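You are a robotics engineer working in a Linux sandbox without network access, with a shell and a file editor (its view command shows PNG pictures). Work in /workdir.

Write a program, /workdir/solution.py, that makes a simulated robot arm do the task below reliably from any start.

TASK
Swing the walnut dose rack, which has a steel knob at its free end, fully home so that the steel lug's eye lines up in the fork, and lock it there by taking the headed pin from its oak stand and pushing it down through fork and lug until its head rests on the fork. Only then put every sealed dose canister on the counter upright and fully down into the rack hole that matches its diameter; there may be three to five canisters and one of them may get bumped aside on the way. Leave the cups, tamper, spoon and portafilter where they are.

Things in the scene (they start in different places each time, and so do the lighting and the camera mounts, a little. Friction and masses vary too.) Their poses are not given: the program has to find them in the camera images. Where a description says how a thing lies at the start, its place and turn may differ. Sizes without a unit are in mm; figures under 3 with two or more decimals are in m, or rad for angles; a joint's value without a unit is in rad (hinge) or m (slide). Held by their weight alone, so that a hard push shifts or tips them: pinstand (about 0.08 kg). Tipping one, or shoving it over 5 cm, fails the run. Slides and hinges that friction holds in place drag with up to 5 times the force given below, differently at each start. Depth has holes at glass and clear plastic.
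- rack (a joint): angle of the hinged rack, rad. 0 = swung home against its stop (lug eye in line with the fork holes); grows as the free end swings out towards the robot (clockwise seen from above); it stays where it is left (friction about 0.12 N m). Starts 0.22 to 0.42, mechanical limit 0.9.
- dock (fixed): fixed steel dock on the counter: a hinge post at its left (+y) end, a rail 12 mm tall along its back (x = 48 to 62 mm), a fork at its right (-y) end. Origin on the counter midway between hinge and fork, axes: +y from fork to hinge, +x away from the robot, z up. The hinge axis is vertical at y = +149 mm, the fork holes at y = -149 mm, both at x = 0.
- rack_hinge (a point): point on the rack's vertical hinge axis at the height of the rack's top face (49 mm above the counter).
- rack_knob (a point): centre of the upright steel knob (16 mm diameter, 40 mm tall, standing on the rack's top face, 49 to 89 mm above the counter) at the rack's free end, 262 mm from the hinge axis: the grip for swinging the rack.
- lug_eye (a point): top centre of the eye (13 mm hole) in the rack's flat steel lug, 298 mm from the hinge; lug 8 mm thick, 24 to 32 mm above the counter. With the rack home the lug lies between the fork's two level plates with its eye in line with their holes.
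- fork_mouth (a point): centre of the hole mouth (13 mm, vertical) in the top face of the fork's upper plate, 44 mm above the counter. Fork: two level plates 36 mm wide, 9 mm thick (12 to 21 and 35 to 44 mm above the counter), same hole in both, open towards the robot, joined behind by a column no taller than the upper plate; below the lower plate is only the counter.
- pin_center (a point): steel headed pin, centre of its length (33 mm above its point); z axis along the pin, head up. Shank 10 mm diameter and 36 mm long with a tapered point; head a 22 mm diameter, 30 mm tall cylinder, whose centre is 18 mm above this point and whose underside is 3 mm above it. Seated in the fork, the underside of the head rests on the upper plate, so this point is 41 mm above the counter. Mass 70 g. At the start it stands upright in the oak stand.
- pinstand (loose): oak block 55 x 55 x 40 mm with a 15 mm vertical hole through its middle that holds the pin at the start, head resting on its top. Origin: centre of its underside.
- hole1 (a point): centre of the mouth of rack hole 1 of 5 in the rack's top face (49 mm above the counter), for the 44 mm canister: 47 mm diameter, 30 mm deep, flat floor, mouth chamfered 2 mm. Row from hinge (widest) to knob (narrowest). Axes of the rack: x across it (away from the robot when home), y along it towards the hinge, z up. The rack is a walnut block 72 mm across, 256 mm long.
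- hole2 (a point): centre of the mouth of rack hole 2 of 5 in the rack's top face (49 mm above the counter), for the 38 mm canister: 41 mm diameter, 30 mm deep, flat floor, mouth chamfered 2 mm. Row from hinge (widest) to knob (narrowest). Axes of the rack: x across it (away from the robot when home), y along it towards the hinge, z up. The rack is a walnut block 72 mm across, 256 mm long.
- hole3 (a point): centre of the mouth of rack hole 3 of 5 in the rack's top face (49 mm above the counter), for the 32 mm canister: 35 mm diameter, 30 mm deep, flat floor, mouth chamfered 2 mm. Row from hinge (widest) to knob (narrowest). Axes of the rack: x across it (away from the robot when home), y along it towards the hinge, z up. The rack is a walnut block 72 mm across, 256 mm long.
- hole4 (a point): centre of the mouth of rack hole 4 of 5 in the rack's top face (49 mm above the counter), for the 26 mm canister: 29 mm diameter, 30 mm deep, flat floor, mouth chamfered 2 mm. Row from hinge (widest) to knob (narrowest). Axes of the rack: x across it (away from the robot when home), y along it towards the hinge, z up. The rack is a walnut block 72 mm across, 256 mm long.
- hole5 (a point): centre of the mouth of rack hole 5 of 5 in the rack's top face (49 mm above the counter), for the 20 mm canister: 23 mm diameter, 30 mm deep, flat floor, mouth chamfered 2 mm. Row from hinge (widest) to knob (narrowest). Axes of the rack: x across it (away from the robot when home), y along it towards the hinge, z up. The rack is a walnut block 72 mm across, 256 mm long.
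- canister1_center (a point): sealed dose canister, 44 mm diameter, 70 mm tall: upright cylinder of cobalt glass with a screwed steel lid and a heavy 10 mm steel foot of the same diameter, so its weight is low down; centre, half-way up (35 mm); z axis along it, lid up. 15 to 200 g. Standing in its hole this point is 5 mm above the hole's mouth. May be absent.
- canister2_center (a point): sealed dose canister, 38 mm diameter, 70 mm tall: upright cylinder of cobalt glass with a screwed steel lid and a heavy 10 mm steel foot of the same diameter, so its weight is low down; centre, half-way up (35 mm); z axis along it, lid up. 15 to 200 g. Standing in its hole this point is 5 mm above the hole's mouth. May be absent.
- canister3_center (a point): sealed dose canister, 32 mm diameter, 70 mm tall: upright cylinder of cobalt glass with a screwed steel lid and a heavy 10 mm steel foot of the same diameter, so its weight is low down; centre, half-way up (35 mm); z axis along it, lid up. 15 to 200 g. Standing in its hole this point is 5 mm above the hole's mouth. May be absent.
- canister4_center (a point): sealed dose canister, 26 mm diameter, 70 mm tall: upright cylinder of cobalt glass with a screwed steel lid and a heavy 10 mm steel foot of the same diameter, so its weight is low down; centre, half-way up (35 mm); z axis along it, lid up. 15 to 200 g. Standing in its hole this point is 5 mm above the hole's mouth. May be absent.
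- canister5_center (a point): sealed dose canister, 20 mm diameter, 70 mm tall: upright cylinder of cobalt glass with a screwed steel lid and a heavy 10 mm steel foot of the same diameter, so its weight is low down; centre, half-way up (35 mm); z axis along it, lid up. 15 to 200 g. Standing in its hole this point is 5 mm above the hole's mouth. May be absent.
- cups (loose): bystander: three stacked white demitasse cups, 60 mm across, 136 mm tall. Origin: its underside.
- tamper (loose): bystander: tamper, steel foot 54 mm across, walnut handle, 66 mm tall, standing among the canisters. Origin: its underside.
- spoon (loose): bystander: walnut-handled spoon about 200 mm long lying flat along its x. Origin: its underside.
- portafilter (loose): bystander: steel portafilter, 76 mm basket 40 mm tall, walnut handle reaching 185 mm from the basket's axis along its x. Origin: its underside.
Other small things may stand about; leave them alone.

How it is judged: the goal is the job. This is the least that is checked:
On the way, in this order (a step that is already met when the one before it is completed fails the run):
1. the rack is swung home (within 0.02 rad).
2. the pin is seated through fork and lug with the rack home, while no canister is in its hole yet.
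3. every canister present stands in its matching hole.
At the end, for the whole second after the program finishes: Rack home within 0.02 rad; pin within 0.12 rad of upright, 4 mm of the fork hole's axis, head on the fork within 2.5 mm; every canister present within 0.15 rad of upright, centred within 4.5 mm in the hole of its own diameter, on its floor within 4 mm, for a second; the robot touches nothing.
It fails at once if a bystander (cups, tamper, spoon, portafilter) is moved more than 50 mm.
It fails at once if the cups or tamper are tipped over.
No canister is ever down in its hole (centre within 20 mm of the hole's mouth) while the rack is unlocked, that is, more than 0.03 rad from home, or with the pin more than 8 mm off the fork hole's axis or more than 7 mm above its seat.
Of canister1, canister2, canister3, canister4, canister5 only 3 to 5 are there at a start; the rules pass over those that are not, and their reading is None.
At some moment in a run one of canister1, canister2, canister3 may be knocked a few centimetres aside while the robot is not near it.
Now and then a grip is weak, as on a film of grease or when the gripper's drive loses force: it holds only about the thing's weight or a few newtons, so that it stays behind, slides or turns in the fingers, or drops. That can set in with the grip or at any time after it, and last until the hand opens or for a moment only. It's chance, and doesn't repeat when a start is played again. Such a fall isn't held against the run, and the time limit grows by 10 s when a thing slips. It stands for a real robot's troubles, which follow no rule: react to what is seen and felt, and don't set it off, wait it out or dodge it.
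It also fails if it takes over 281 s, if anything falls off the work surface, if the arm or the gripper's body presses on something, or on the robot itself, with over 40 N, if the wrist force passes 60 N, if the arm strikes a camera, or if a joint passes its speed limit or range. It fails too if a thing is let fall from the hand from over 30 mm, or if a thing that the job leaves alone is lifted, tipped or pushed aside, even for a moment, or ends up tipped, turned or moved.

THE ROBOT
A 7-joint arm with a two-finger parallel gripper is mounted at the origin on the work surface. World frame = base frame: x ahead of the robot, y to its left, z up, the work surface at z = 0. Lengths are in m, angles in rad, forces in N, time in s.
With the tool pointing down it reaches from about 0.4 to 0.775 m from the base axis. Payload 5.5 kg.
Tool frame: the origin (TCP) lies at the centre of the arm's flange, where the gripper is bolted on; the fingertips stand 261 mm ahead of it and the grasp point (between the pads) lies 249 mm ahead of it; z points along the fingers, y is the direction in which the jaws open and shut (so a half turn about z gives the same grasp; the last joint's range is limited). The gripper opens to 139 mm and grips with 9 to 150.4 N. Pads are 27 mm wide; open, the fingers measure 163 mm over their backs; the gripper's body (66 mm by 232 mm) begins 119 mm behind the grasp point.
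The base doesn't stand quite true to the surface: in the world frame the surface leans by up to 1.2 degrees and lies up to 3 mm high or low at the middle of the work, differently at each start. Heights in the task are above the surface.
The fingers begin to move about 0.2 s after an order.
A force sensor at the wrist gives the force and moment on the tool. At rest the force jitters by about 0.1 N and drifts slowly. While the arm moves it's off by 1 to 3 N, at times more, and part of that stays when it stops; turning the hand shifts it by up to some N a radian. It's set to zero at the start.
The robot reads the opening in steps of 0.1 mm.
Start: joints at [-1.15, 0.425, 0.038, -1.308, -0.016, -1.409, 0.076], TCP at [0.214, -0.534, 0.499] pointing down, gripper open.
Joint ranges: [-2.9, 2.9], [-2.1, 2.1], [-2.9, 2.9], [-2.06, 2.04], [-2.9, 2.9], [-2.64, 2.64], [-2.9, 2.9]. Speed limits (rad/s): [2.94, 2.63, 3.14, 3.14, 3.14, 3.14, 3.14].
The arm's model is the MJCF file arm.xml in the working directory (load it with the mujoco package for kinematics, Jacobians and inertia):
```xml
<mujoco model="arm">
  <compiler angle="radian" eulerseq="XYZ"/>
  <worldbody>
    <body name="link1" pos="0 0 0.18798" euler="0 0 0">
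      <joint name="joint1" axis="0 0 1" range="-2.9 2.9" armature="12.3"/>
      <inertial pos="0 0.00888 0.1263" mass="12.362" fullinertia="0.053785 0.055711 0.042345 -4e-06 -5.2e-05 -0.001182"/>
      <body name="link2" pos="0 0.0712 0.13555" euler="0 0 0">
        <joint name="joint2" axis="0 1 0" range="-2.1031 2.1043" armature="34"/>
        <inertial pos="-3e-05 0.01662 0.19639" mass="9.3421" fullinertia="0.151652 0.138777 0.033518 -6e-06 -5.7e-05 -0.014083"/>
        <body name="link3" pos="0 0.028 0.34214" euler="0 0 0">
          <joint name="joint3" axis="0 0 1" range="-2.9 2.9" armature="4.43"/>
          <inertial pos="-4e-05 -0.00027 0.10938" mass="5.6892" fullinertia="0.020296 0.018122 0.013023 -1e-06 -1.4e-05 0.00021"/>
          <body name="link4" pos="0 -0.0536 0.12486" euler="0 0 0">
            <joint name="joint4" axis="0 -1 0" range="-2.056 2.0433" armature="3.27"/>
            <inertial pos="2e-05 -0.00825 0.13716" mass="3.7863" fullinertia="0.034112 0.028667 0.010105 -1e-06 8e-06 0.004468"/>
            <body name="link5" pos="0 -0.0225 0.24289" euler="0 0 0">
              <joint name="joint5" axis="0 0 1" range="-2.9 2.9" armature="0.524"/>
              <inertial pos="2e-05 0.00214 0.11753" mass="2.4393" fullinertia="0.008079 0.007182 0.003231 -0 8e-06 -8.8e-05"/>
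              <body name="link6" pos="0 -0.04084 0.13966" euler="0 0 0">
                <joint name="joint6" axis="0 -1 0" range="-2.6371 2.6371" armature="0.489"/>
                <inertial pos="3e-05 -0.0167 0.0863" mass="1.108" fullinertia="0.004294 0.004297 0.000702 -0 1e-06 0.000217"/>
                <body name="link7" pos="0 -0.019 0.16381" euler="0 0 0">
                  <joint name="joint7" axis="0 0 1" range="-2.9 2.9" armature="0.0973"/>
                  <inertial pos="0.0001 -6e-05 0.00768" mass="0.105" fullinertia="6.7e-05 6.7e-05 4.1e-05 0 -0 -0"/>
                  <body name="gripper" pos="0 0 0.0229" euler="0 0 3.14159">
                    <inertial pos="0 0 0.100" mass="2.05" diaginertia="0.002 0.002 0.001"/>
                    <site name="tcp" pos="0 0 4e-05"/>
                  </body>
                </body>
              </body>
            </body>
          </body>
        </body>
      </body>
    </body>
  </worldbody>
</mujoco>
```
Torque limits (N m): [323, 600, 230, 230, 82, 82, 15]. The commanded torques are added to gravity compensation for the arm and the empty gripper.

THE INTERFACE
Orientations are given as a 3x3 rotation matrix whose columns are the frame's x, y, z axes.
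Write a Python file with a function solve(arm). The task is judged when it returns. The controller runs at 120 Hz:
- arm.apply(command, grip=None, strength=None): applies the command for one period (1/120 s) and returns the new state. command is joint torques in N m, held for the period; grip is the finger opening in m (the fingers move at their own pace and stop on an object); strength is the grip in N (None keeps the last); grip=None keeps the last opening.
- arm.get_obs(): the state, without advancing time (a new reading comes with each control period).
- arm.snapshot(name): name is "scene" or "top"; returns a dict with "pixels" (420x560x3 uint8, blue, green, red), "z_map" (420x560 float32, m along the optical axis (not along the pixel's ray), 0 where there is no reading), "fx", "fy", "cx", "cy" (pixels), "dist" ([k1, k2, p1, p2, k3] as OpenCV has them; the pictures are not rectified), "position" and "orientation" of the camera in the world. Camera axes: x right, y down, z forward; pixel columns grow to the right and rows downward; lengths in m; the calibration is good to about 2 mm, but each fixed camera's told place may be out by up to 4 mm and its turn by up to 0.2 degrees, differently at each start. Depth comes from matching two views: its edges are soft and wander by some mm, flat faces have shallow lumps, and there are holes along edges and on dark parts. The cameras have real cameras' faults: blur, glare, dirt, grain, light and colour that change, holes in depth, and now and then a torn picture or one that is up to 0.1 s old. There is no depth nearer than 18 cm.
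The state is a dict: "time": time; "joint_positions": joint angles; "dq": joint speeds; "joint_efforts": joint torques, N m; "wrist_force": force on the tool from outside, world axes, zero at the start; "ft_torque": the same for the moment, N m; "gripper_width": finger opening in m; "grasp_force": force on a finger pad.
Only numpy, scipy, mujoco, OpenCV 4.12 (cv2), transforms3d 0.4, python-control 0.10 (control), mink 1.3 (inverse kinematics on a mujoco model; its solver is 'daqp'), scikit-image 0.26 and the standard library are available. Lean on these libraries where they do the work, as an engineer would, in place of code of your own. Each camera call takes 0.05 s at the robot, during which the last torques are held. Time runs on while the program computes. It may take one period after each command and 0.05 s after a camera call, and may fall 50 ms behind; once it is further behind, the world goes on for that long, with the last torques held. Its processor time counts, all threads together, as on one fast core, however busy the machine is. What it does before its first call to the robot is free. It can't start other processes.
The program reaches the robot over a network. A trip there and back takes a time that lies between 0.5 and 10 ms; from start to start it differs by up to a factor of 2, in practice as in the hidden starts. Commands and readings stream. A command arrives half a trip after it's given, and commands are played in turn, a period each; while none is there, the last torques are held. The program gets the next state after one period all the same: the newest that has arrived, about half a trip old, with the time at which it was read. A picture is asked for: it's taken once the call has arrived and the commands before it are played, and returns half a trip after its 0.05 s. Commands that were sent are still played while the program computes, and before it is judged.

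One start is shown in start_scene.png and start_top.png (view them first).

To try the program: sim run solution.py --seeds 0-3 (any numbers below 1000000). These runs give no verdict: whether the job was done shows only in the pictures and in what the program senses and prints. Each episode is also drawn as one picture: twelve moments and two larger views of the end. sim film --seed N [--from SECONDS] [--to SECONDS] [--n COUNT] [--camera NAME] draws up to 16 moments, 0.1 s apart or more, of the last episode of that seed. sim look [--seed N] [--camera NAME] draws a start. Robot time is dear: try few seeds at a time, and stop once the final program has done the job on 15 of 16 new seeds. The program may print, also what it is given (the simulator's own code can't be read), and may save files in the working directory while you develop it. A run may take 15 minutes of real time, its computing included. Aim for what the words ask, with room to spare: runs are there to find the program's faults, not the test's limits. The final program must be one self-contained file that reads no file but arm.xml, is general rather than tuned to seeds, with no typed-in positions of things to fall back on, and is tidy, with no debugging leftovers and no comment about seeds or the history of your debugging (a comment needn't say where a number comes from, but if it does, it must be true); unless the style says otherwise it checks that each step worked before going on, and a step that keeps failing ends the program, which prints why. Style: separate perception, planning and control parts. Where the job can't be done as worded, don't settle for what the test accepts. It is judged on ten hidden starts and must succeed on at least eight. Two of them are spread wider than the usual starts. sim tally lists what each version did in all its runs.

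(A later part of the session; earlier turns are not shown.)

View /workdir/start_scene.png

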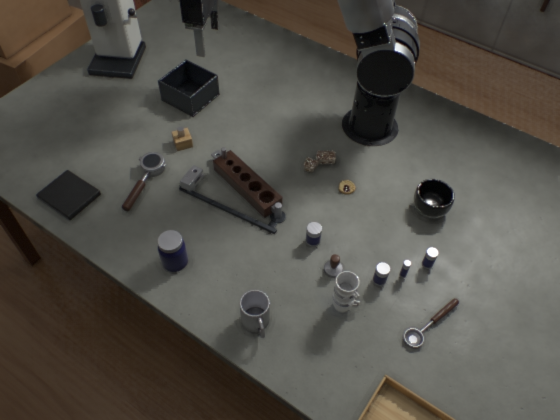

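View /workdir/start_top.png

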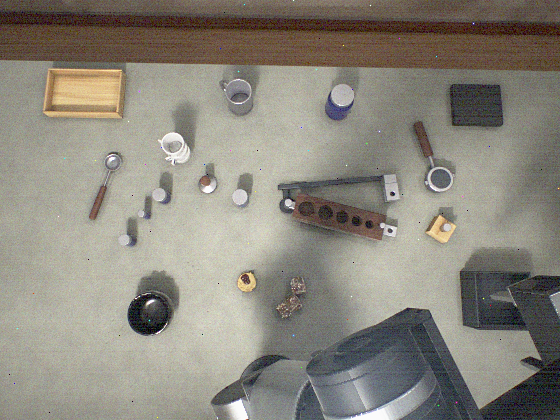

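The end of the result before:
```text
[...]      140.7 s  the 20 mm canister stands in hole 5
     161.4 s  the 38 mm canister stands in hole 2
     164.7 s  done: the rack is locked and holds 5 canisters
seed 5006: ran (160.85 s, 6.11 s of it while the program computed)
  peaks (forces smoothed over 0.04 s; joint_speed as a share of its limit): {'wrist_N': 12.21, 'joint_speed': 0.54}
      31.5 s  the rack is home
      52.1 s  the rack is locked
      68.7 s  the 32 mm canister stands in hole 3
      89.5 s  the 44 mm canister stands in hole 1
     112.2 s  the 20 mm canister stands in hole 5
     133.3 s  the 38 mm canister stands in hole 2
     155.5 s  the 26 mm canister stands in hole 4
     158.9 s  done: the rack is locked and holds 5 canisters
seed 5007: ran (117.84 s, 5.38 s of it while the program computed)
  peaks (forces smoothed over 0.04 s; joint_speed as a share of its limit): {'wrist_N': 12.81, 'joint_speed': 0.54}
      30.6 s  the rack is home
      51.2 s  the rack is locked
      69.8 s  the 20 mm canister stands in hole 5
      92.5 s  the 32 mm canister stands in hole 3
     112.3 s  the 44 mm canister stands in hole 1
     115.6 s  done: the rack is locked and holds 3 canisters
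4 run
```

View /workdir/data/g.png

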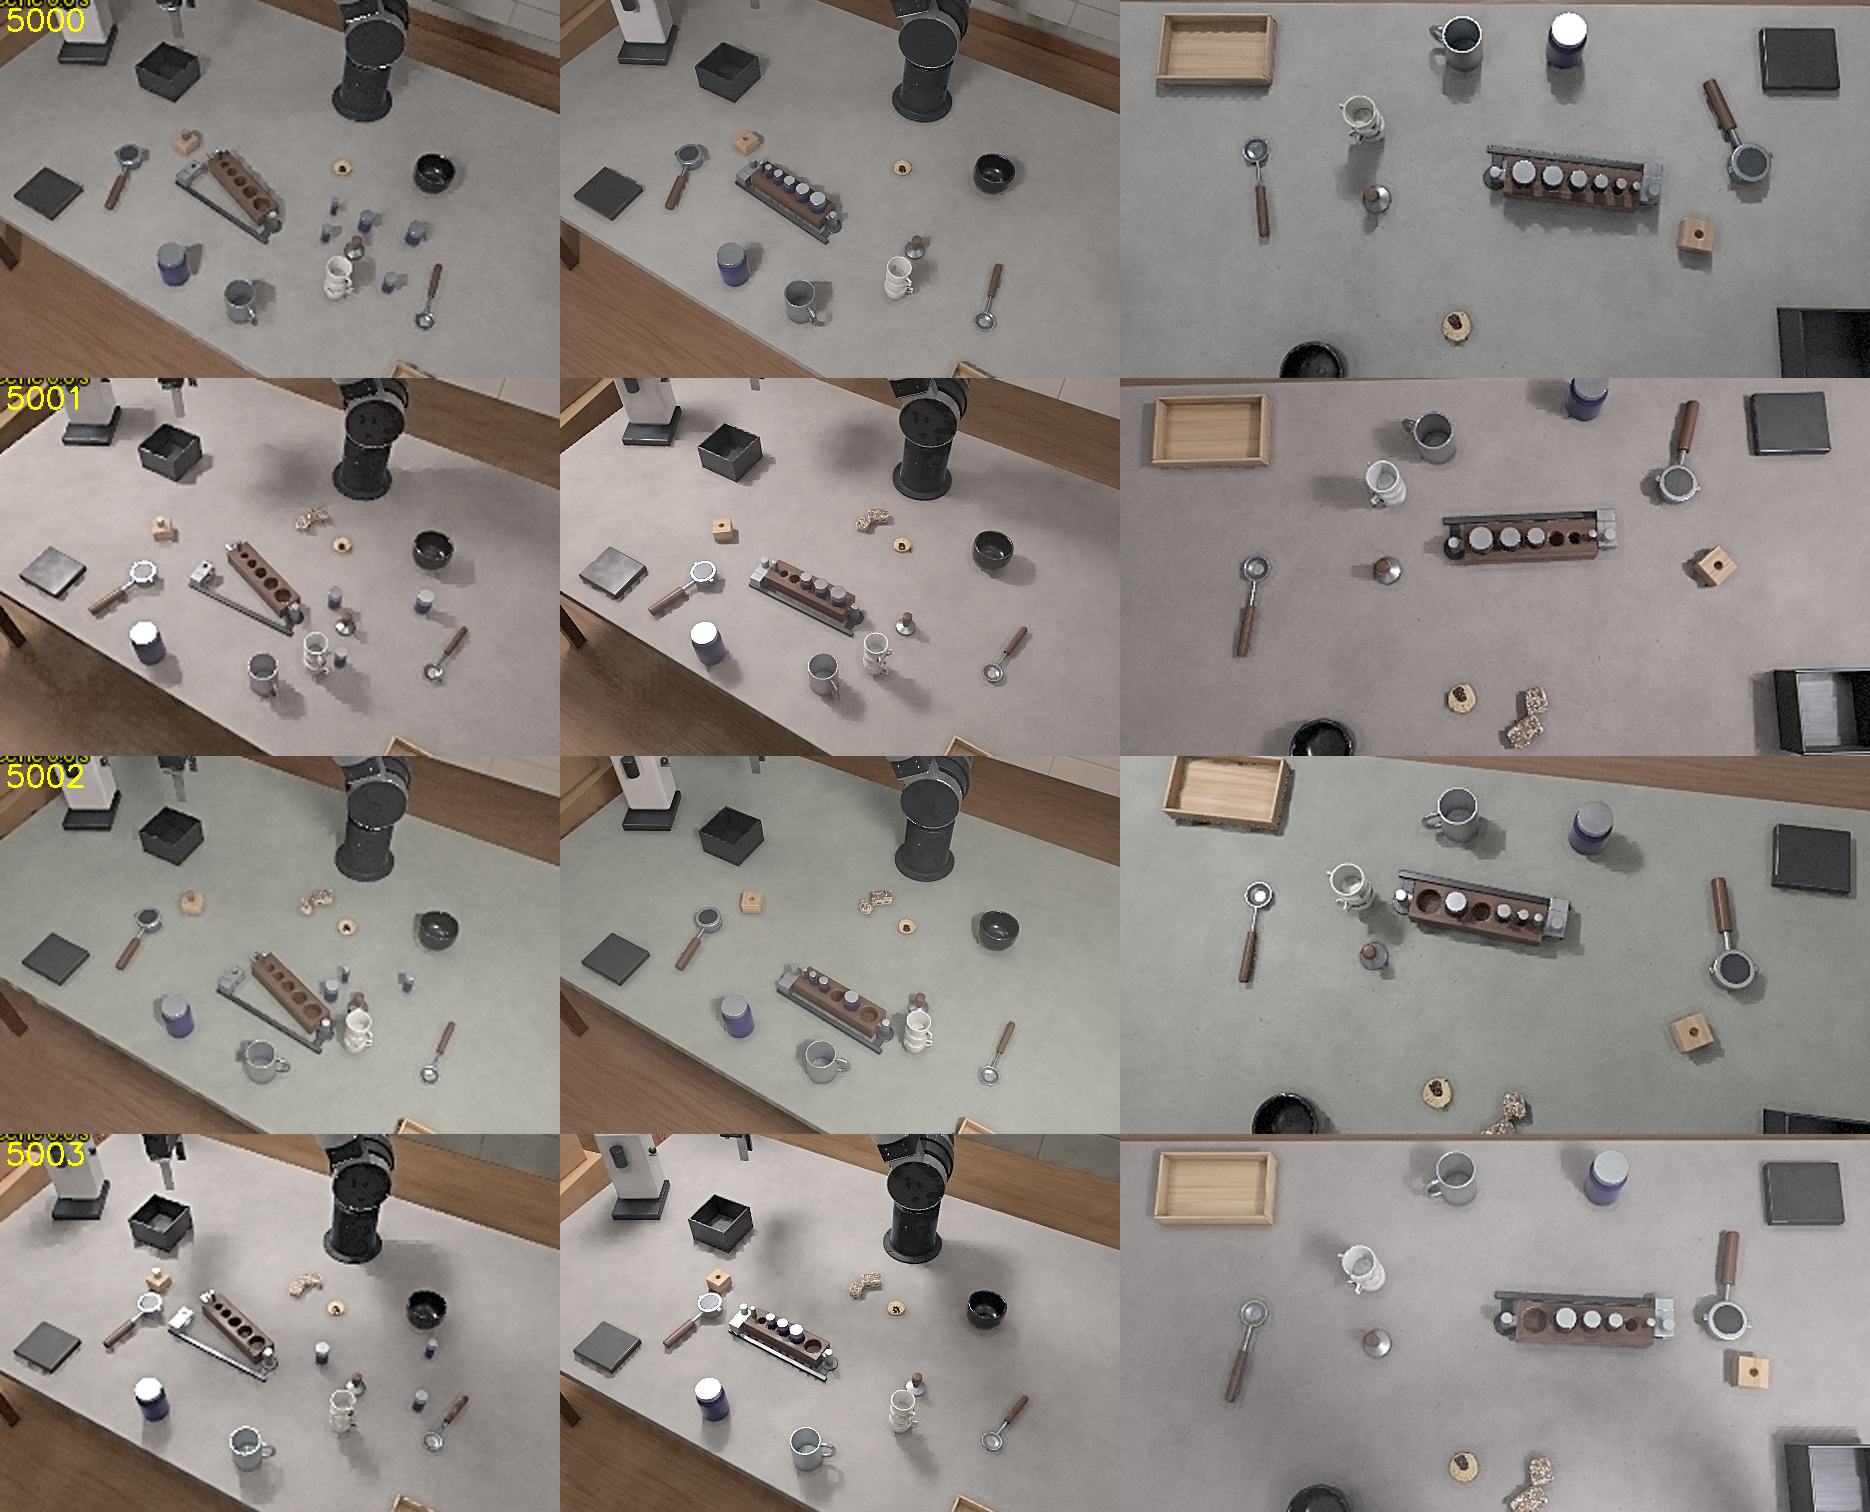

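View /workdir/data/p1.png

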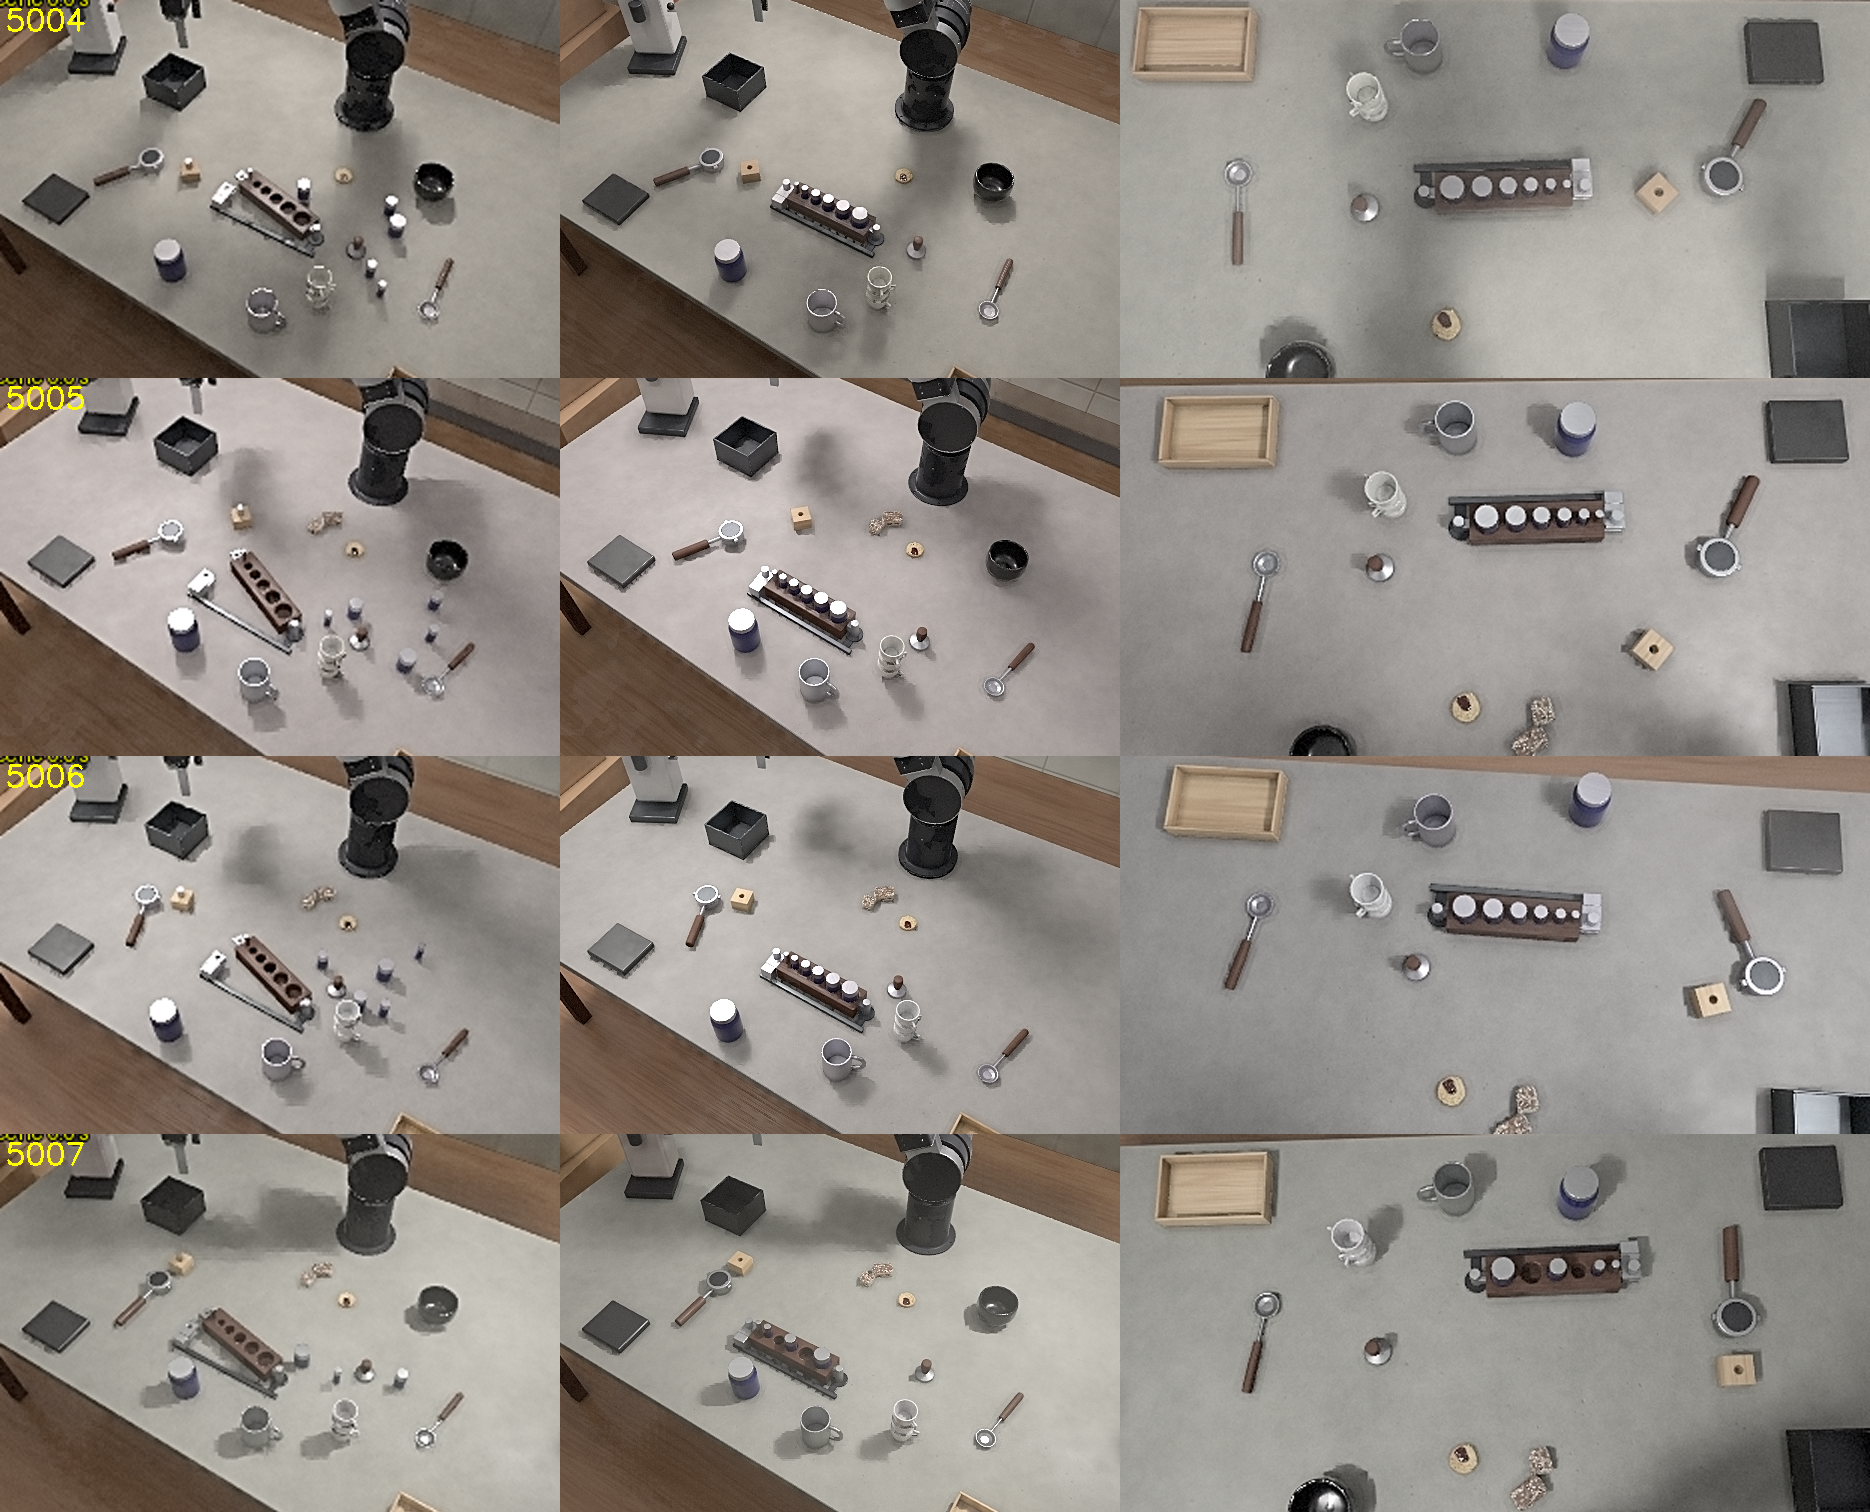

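```bash
cd /workdir; md5sum solution.py; (sim run solution.py --seeds 5008-5011; sim run solution.py --seeds 5012-5015) | tee data/final3.txt | grep -v -E 'drawn|printed|found the|touch corr'; python dev/ends.py 5012 5013 5014 5015; cp data/g.png data/p1.png;  python dev/ends.py 5008 5009 5010 5011
```

View /workdir/data/g.png

View /workdir/data/p1.png

```text
84a079e45b4651d53bbf24b36a4a98b2  solution.py
seed 5008: ran (120.14 s, 4.77 s of it while the program computed)
  peaks (forces smoothed over 0.04 s; joint_speed as a share of its limit): {'wrist_N': 12.49, 'joint_speed': 0.54}
      31.3 s  the rack is home
      51.3 s  the rack is locked
      70.4 s  the 20 mm canister stands in hole 5
      89.8 s  the 44 mm canister stands in hole 1
     103.6 s  the grip on the canister is weak: gripping again
     105.2 s  the grip on the canister is weak: gripping again
     115.0 s  the 38 mm canister stands in hole 2
     118.2 s  done: the rack is locked and holds 3 canisters
seed 5009: ran (116.62 s, 5.69 s of it while the program computed)
  peaks (forces smoothed over 0.04 s; joint_speed as a share of its limit): {'wrist_N': 16.48, 'joint_speed': 0.54}
      31.9 s  the rack is home
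      52.3 s  the rack is locked
      70.3 s  the 44 mm canister stands in hole 1
      90.5 s  the 32 mm canister stands in hole 3
     111.1 s  the 20 mm canister stands in hole 5
     114.3 s  done: the rack is locked and holds 3 canisters
seed 5010: ran (189.96 s, 8.6 s of it while the program computed)
  peaks (forces smoothed over 0.04 s; joint_speed as a share of its limit): {'wrist_N': 13.45, 'joint_speed': 0.54}
      31.3 s  the rack is home
      50.5 s  the rack is locked
      72.3 s  the 38 mm canister stands in hole 2
      95.8 s  could not load a canister: the grip weakened or the load caught, so it was put down
     120.9 s  the 44 mm canister stands in hole 1
     142.6 s  the 20 mm canister stands in hole 5
     164.9 s  the 32 mm canister stands in hole 3
     184.1 s  the 26 mm canister stands in hole 4
     187.5 s  done: the rack is locked and holds 5 canisters
seed 5011: ran (122.54 s, 5.11 s of it while the program computed)
  peaks (forces smoothed over 0.04 s; joint_speed as a share of its limit): {'wrist_N': 12.48, 'joint_speed': 0.54}
      32.0 s  the rack is home
      52.9 s  the rack is locked
      73.9 s  the 44 mm canister stands in hole 1
      95.9 s  the 32 mm canister stands in hole 3
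     117.2 s  the 38 mm canister stands in hole 2
     120.5 s  done: the rack is locked and holds 3 canisters
4 run
seed 5012: ran (116.96 s, 4.06 s of it while the program computed)
  peaks (forces smoothed over 0.04 s; joint_speed as a share of its limit): {'wrist_N': 11.26, 'joint_speed': 0.54}
      30.9 s  the rack is home
      50.6 s  the rack is locked
      67.6 s  the 44 mm canister stands in hole 1
      90.0 s  the 20 mm canister stands in hole 5
     112.0 s  the 32 mm canister stands in hole 3
     115.0 s  done: the rack is locked and holds 3 canisters
seed 5013: ran (145.47 s, 4.55 s of it while the program computed)
  peaks (forces smoothed over 0.04 s; joint_speed as a share of its limit): {'wrist_N': 13.16, 'joint_speed': 0.54}
      30.9 s  the rack is home
      52.3 s  the rack is locked
      62.4 s  the grip on the canister is weak: gripping again
      73.4 s  the 26 mm canister stands in hole 4
      95.2 s  the 20 mm canister stands in hole 5
     117.5 s  the 38 mm canister stands in hole 2
     140.2 s  the 32 mm canister stands in hole 3
     143.5 s  done: the rack is locked and holds 4 canisters
seed 5014: ran (117.21 s, 4.74 s of it while the program computed)
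  peaks (forces smoothed over 0.04 s; joint_speed as a share of its limit): {'wrist_N': 12.3, 'joint_speed': 0.54}
      32.0 s  the rack is home
      52.2 s  the rack is locked
      69.6 s  the 26 mm canister stands in hole 4
      90.8 s  the 32 mm canister stands in hole 3
     112.0 s  the 20 mm canister stands in hole 5
     115.1 s  done: the rack is locked and holds 3 canisters
seed 5015: ran (120.41 s, 5.0 s of it while the program computed)
  peaks (forces smoothed over 0.04 s; joint_speed as a share of its limit): {'wrist_N': 12.23, 'joint_speed': 0.54}
      30.4 s  the rack is home
      50.4 s  the rack is locked
      69.8 s  the 32 mm canister stands in hole 3
      83.7 s  the grip on the canister is weak: gripping again
      93.6 s  the 20 mm canister stands in hole 5
     115.1 s  the 38 mm canister stands in hole 2
     118.3 s  done: the rack is locked and holds 3 canisters
4 run
```

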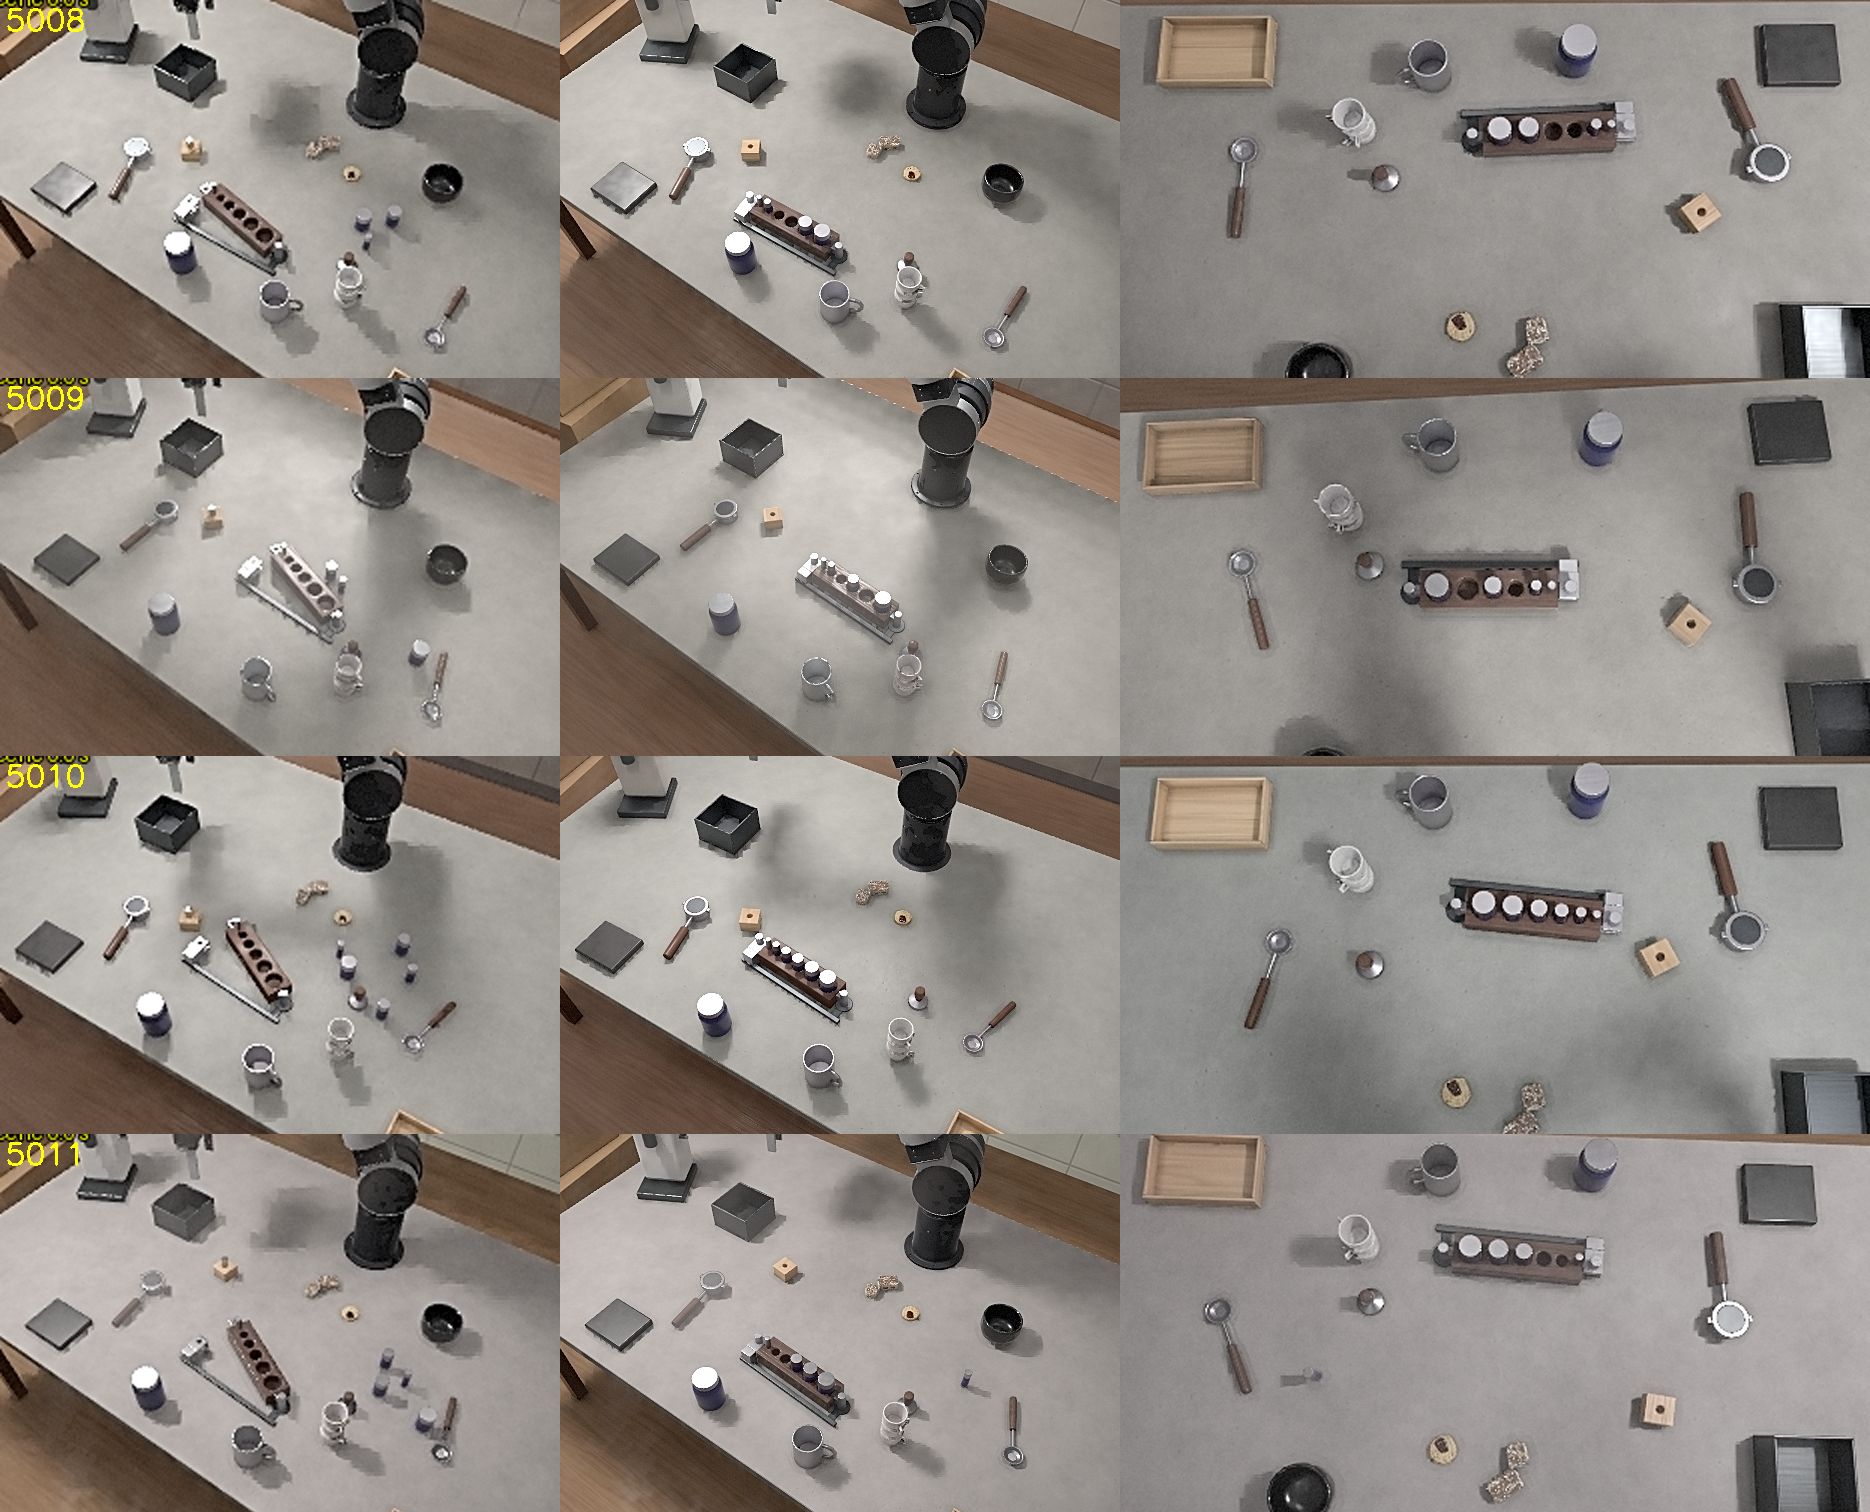

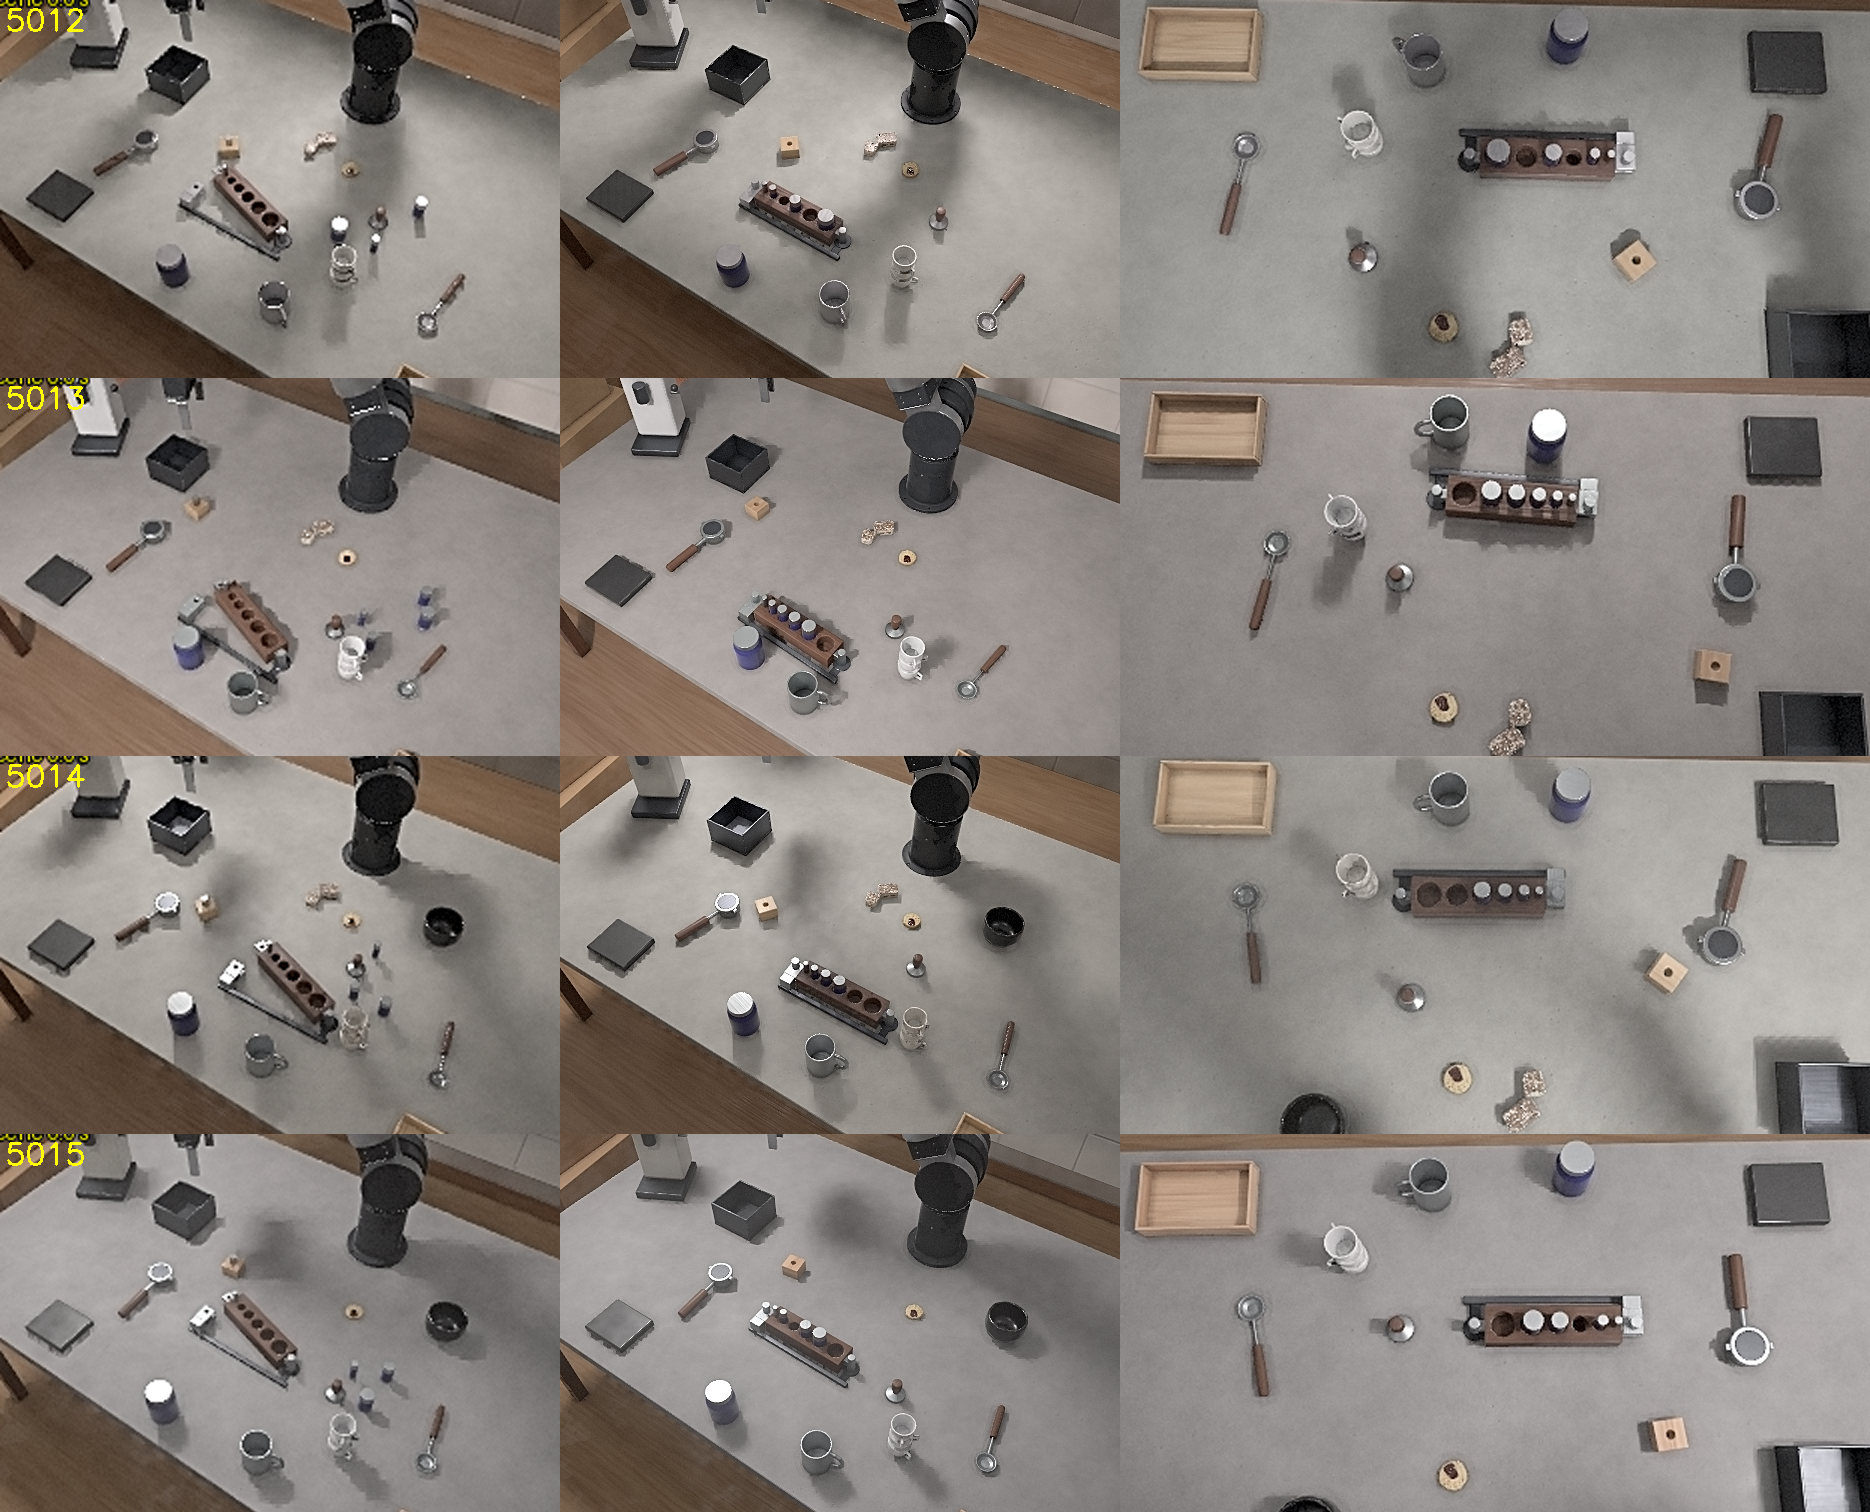

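```bash
cd /workdir; sim film --seed 5011 --from 0 --to 75 --n 16 --camera top; cp $(ls -t pics/part_*5011.png | head -1) data/p1.png; cp $(ls -t pics/film_*5011.png | head -1) data/film5011.png
sim run dev/cap.py --seeds 5011 | awk '/saved/{print "mv data/raw"$2".pkl data/cap5011.pkl"}' | sh
python - <<'E'
import sys;sys.path.insert(0,'dev')
from lk import *
d=pickle.load(open('data/cap5011.pkl','rb'));f,r,sh=setup([(0,0,d['top']),(0,0,d['scene'])])
V=[View(d['top'][:5],f),View(d['scene'][:5],f,sh)]
cv2.imwrite('data/g.png',np.vstack([pic(v) for v in V]))
for v in V:
  relief = ndimage.gaussian_filter(v.sample(v.height, at_height(GRID, .07)), 1.5)
  for i in peak_local_max(relief,min_distance=5,threshold_abs=.02):
    xy=GRID[tuple(i)]
    if .35<xy[0]<.62 and .2<xy[1]<.55:
        u,m=fit_cylinder(v,xy,.07);print(xy,'peak %.3f d %.4f mis %.4f brown %.2f'%(relief[tuple(i)],u.diameter,m,brownness(V,u)),u.xy.round(4))
  print()
E
```

View /workdir/data/g.png

View /workdir/data/p1.png

```text
picture: /workdir/pics/part_3_5011.png
[0.49  0.278] peak 0.072 d 0.0358 mis 0.0028 brown -0.22 [0.4911 0.2848]
[0.524 0.424] peak 0.071 d 0.0425 mis 0.0069 brown -0.22 [0.5151 0.4294]
[0.402 0.254] peak 0.069 d 0.0292 mis 0.0044 brown -0.23 [0.4015 0.2544]
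[0.58  0.232] peak 0.065 d 0.0250 mis 0.0075 brown 0.29 [0.5797 0.2323]
[0.426 0.33 ] peak 0.064 d 0.0168 mis 0.0089 brown -0.18 [0.4278 0.3307]

[0.508 0.422] peak 0.071 d 0.0424 mis 0.0078 brown -0.22 [0.5158 0.4291]
[0.498 0.284] peak 0.071 d 0.0354 mis 0.0044 brown -0.22 [0.491  0.2842]
[0.404 0.258] peak 0.071 d 0.0300 mis 0.0040 brown -0.22 [0.4007 0.2571]
[0.584 0.236] peak 0.066 d 0.0266 mis 0.0199 brown 0.27 [0.5836 0.2355]
[0.432 0.328] peak 0.062 d 0.0184 mis 0.0054 brown -0.18 [0.427  0.3285]
```

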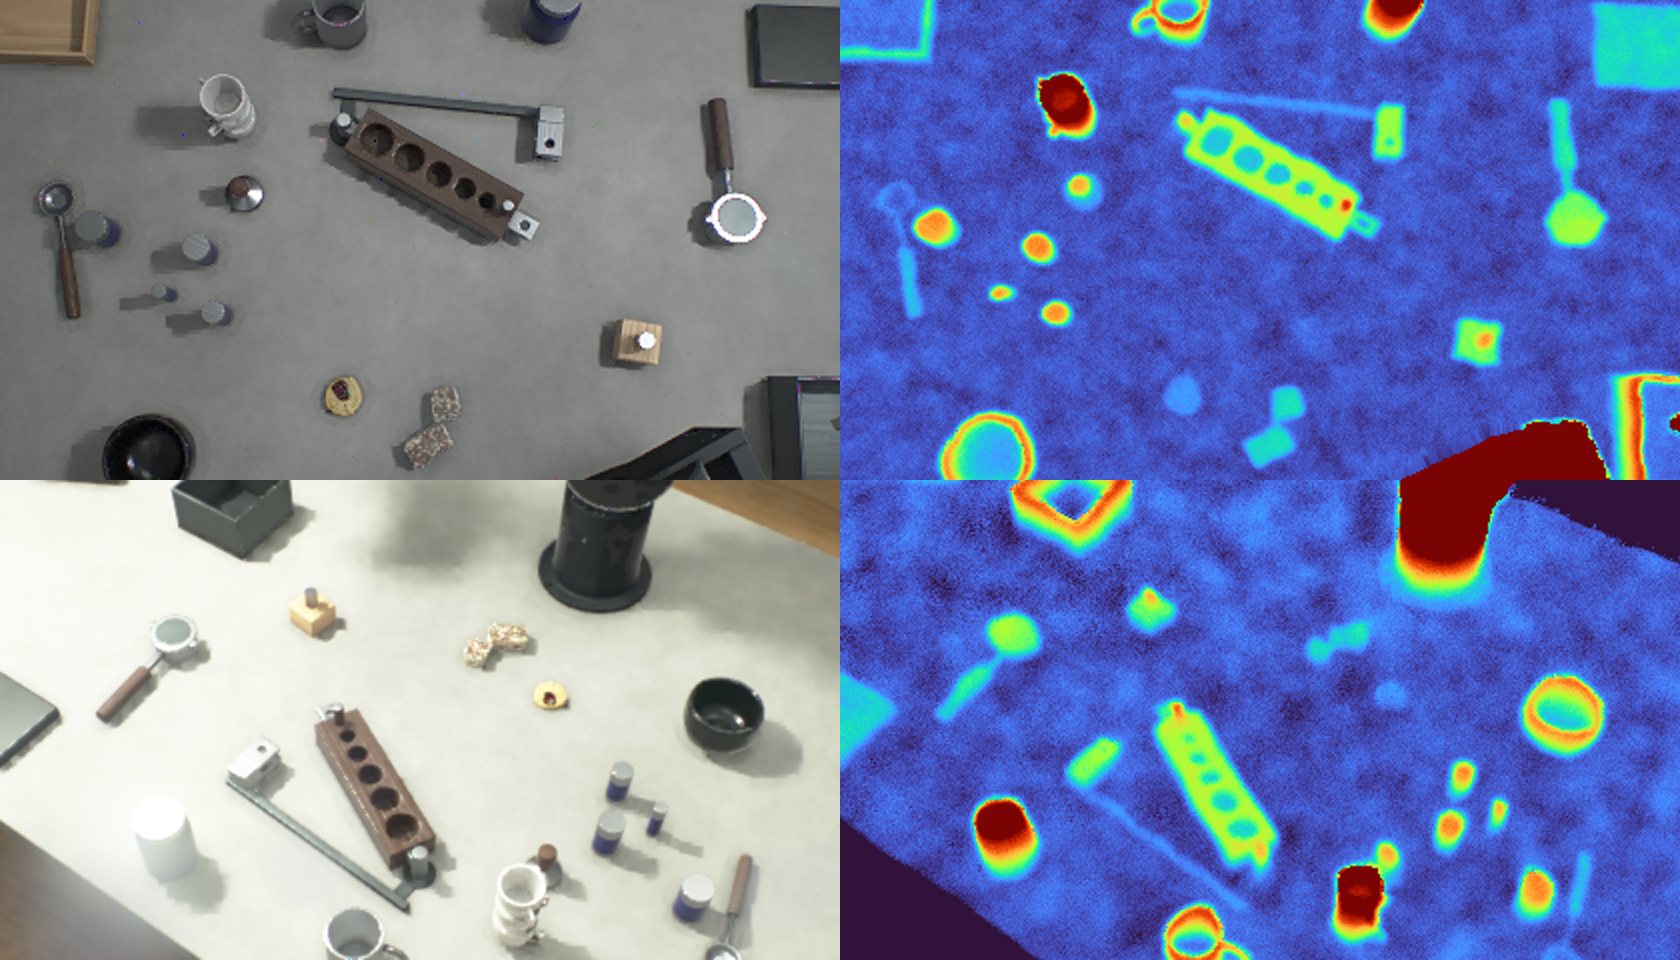

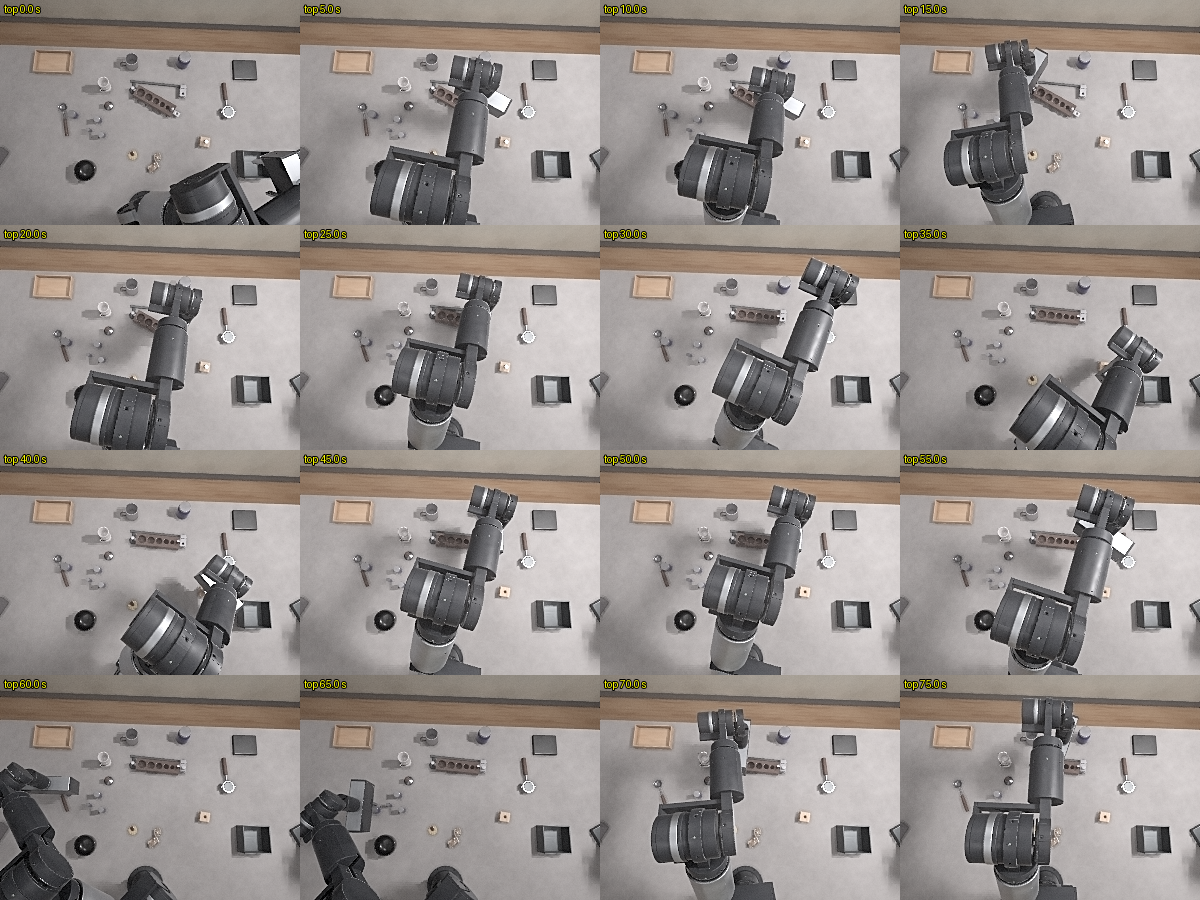

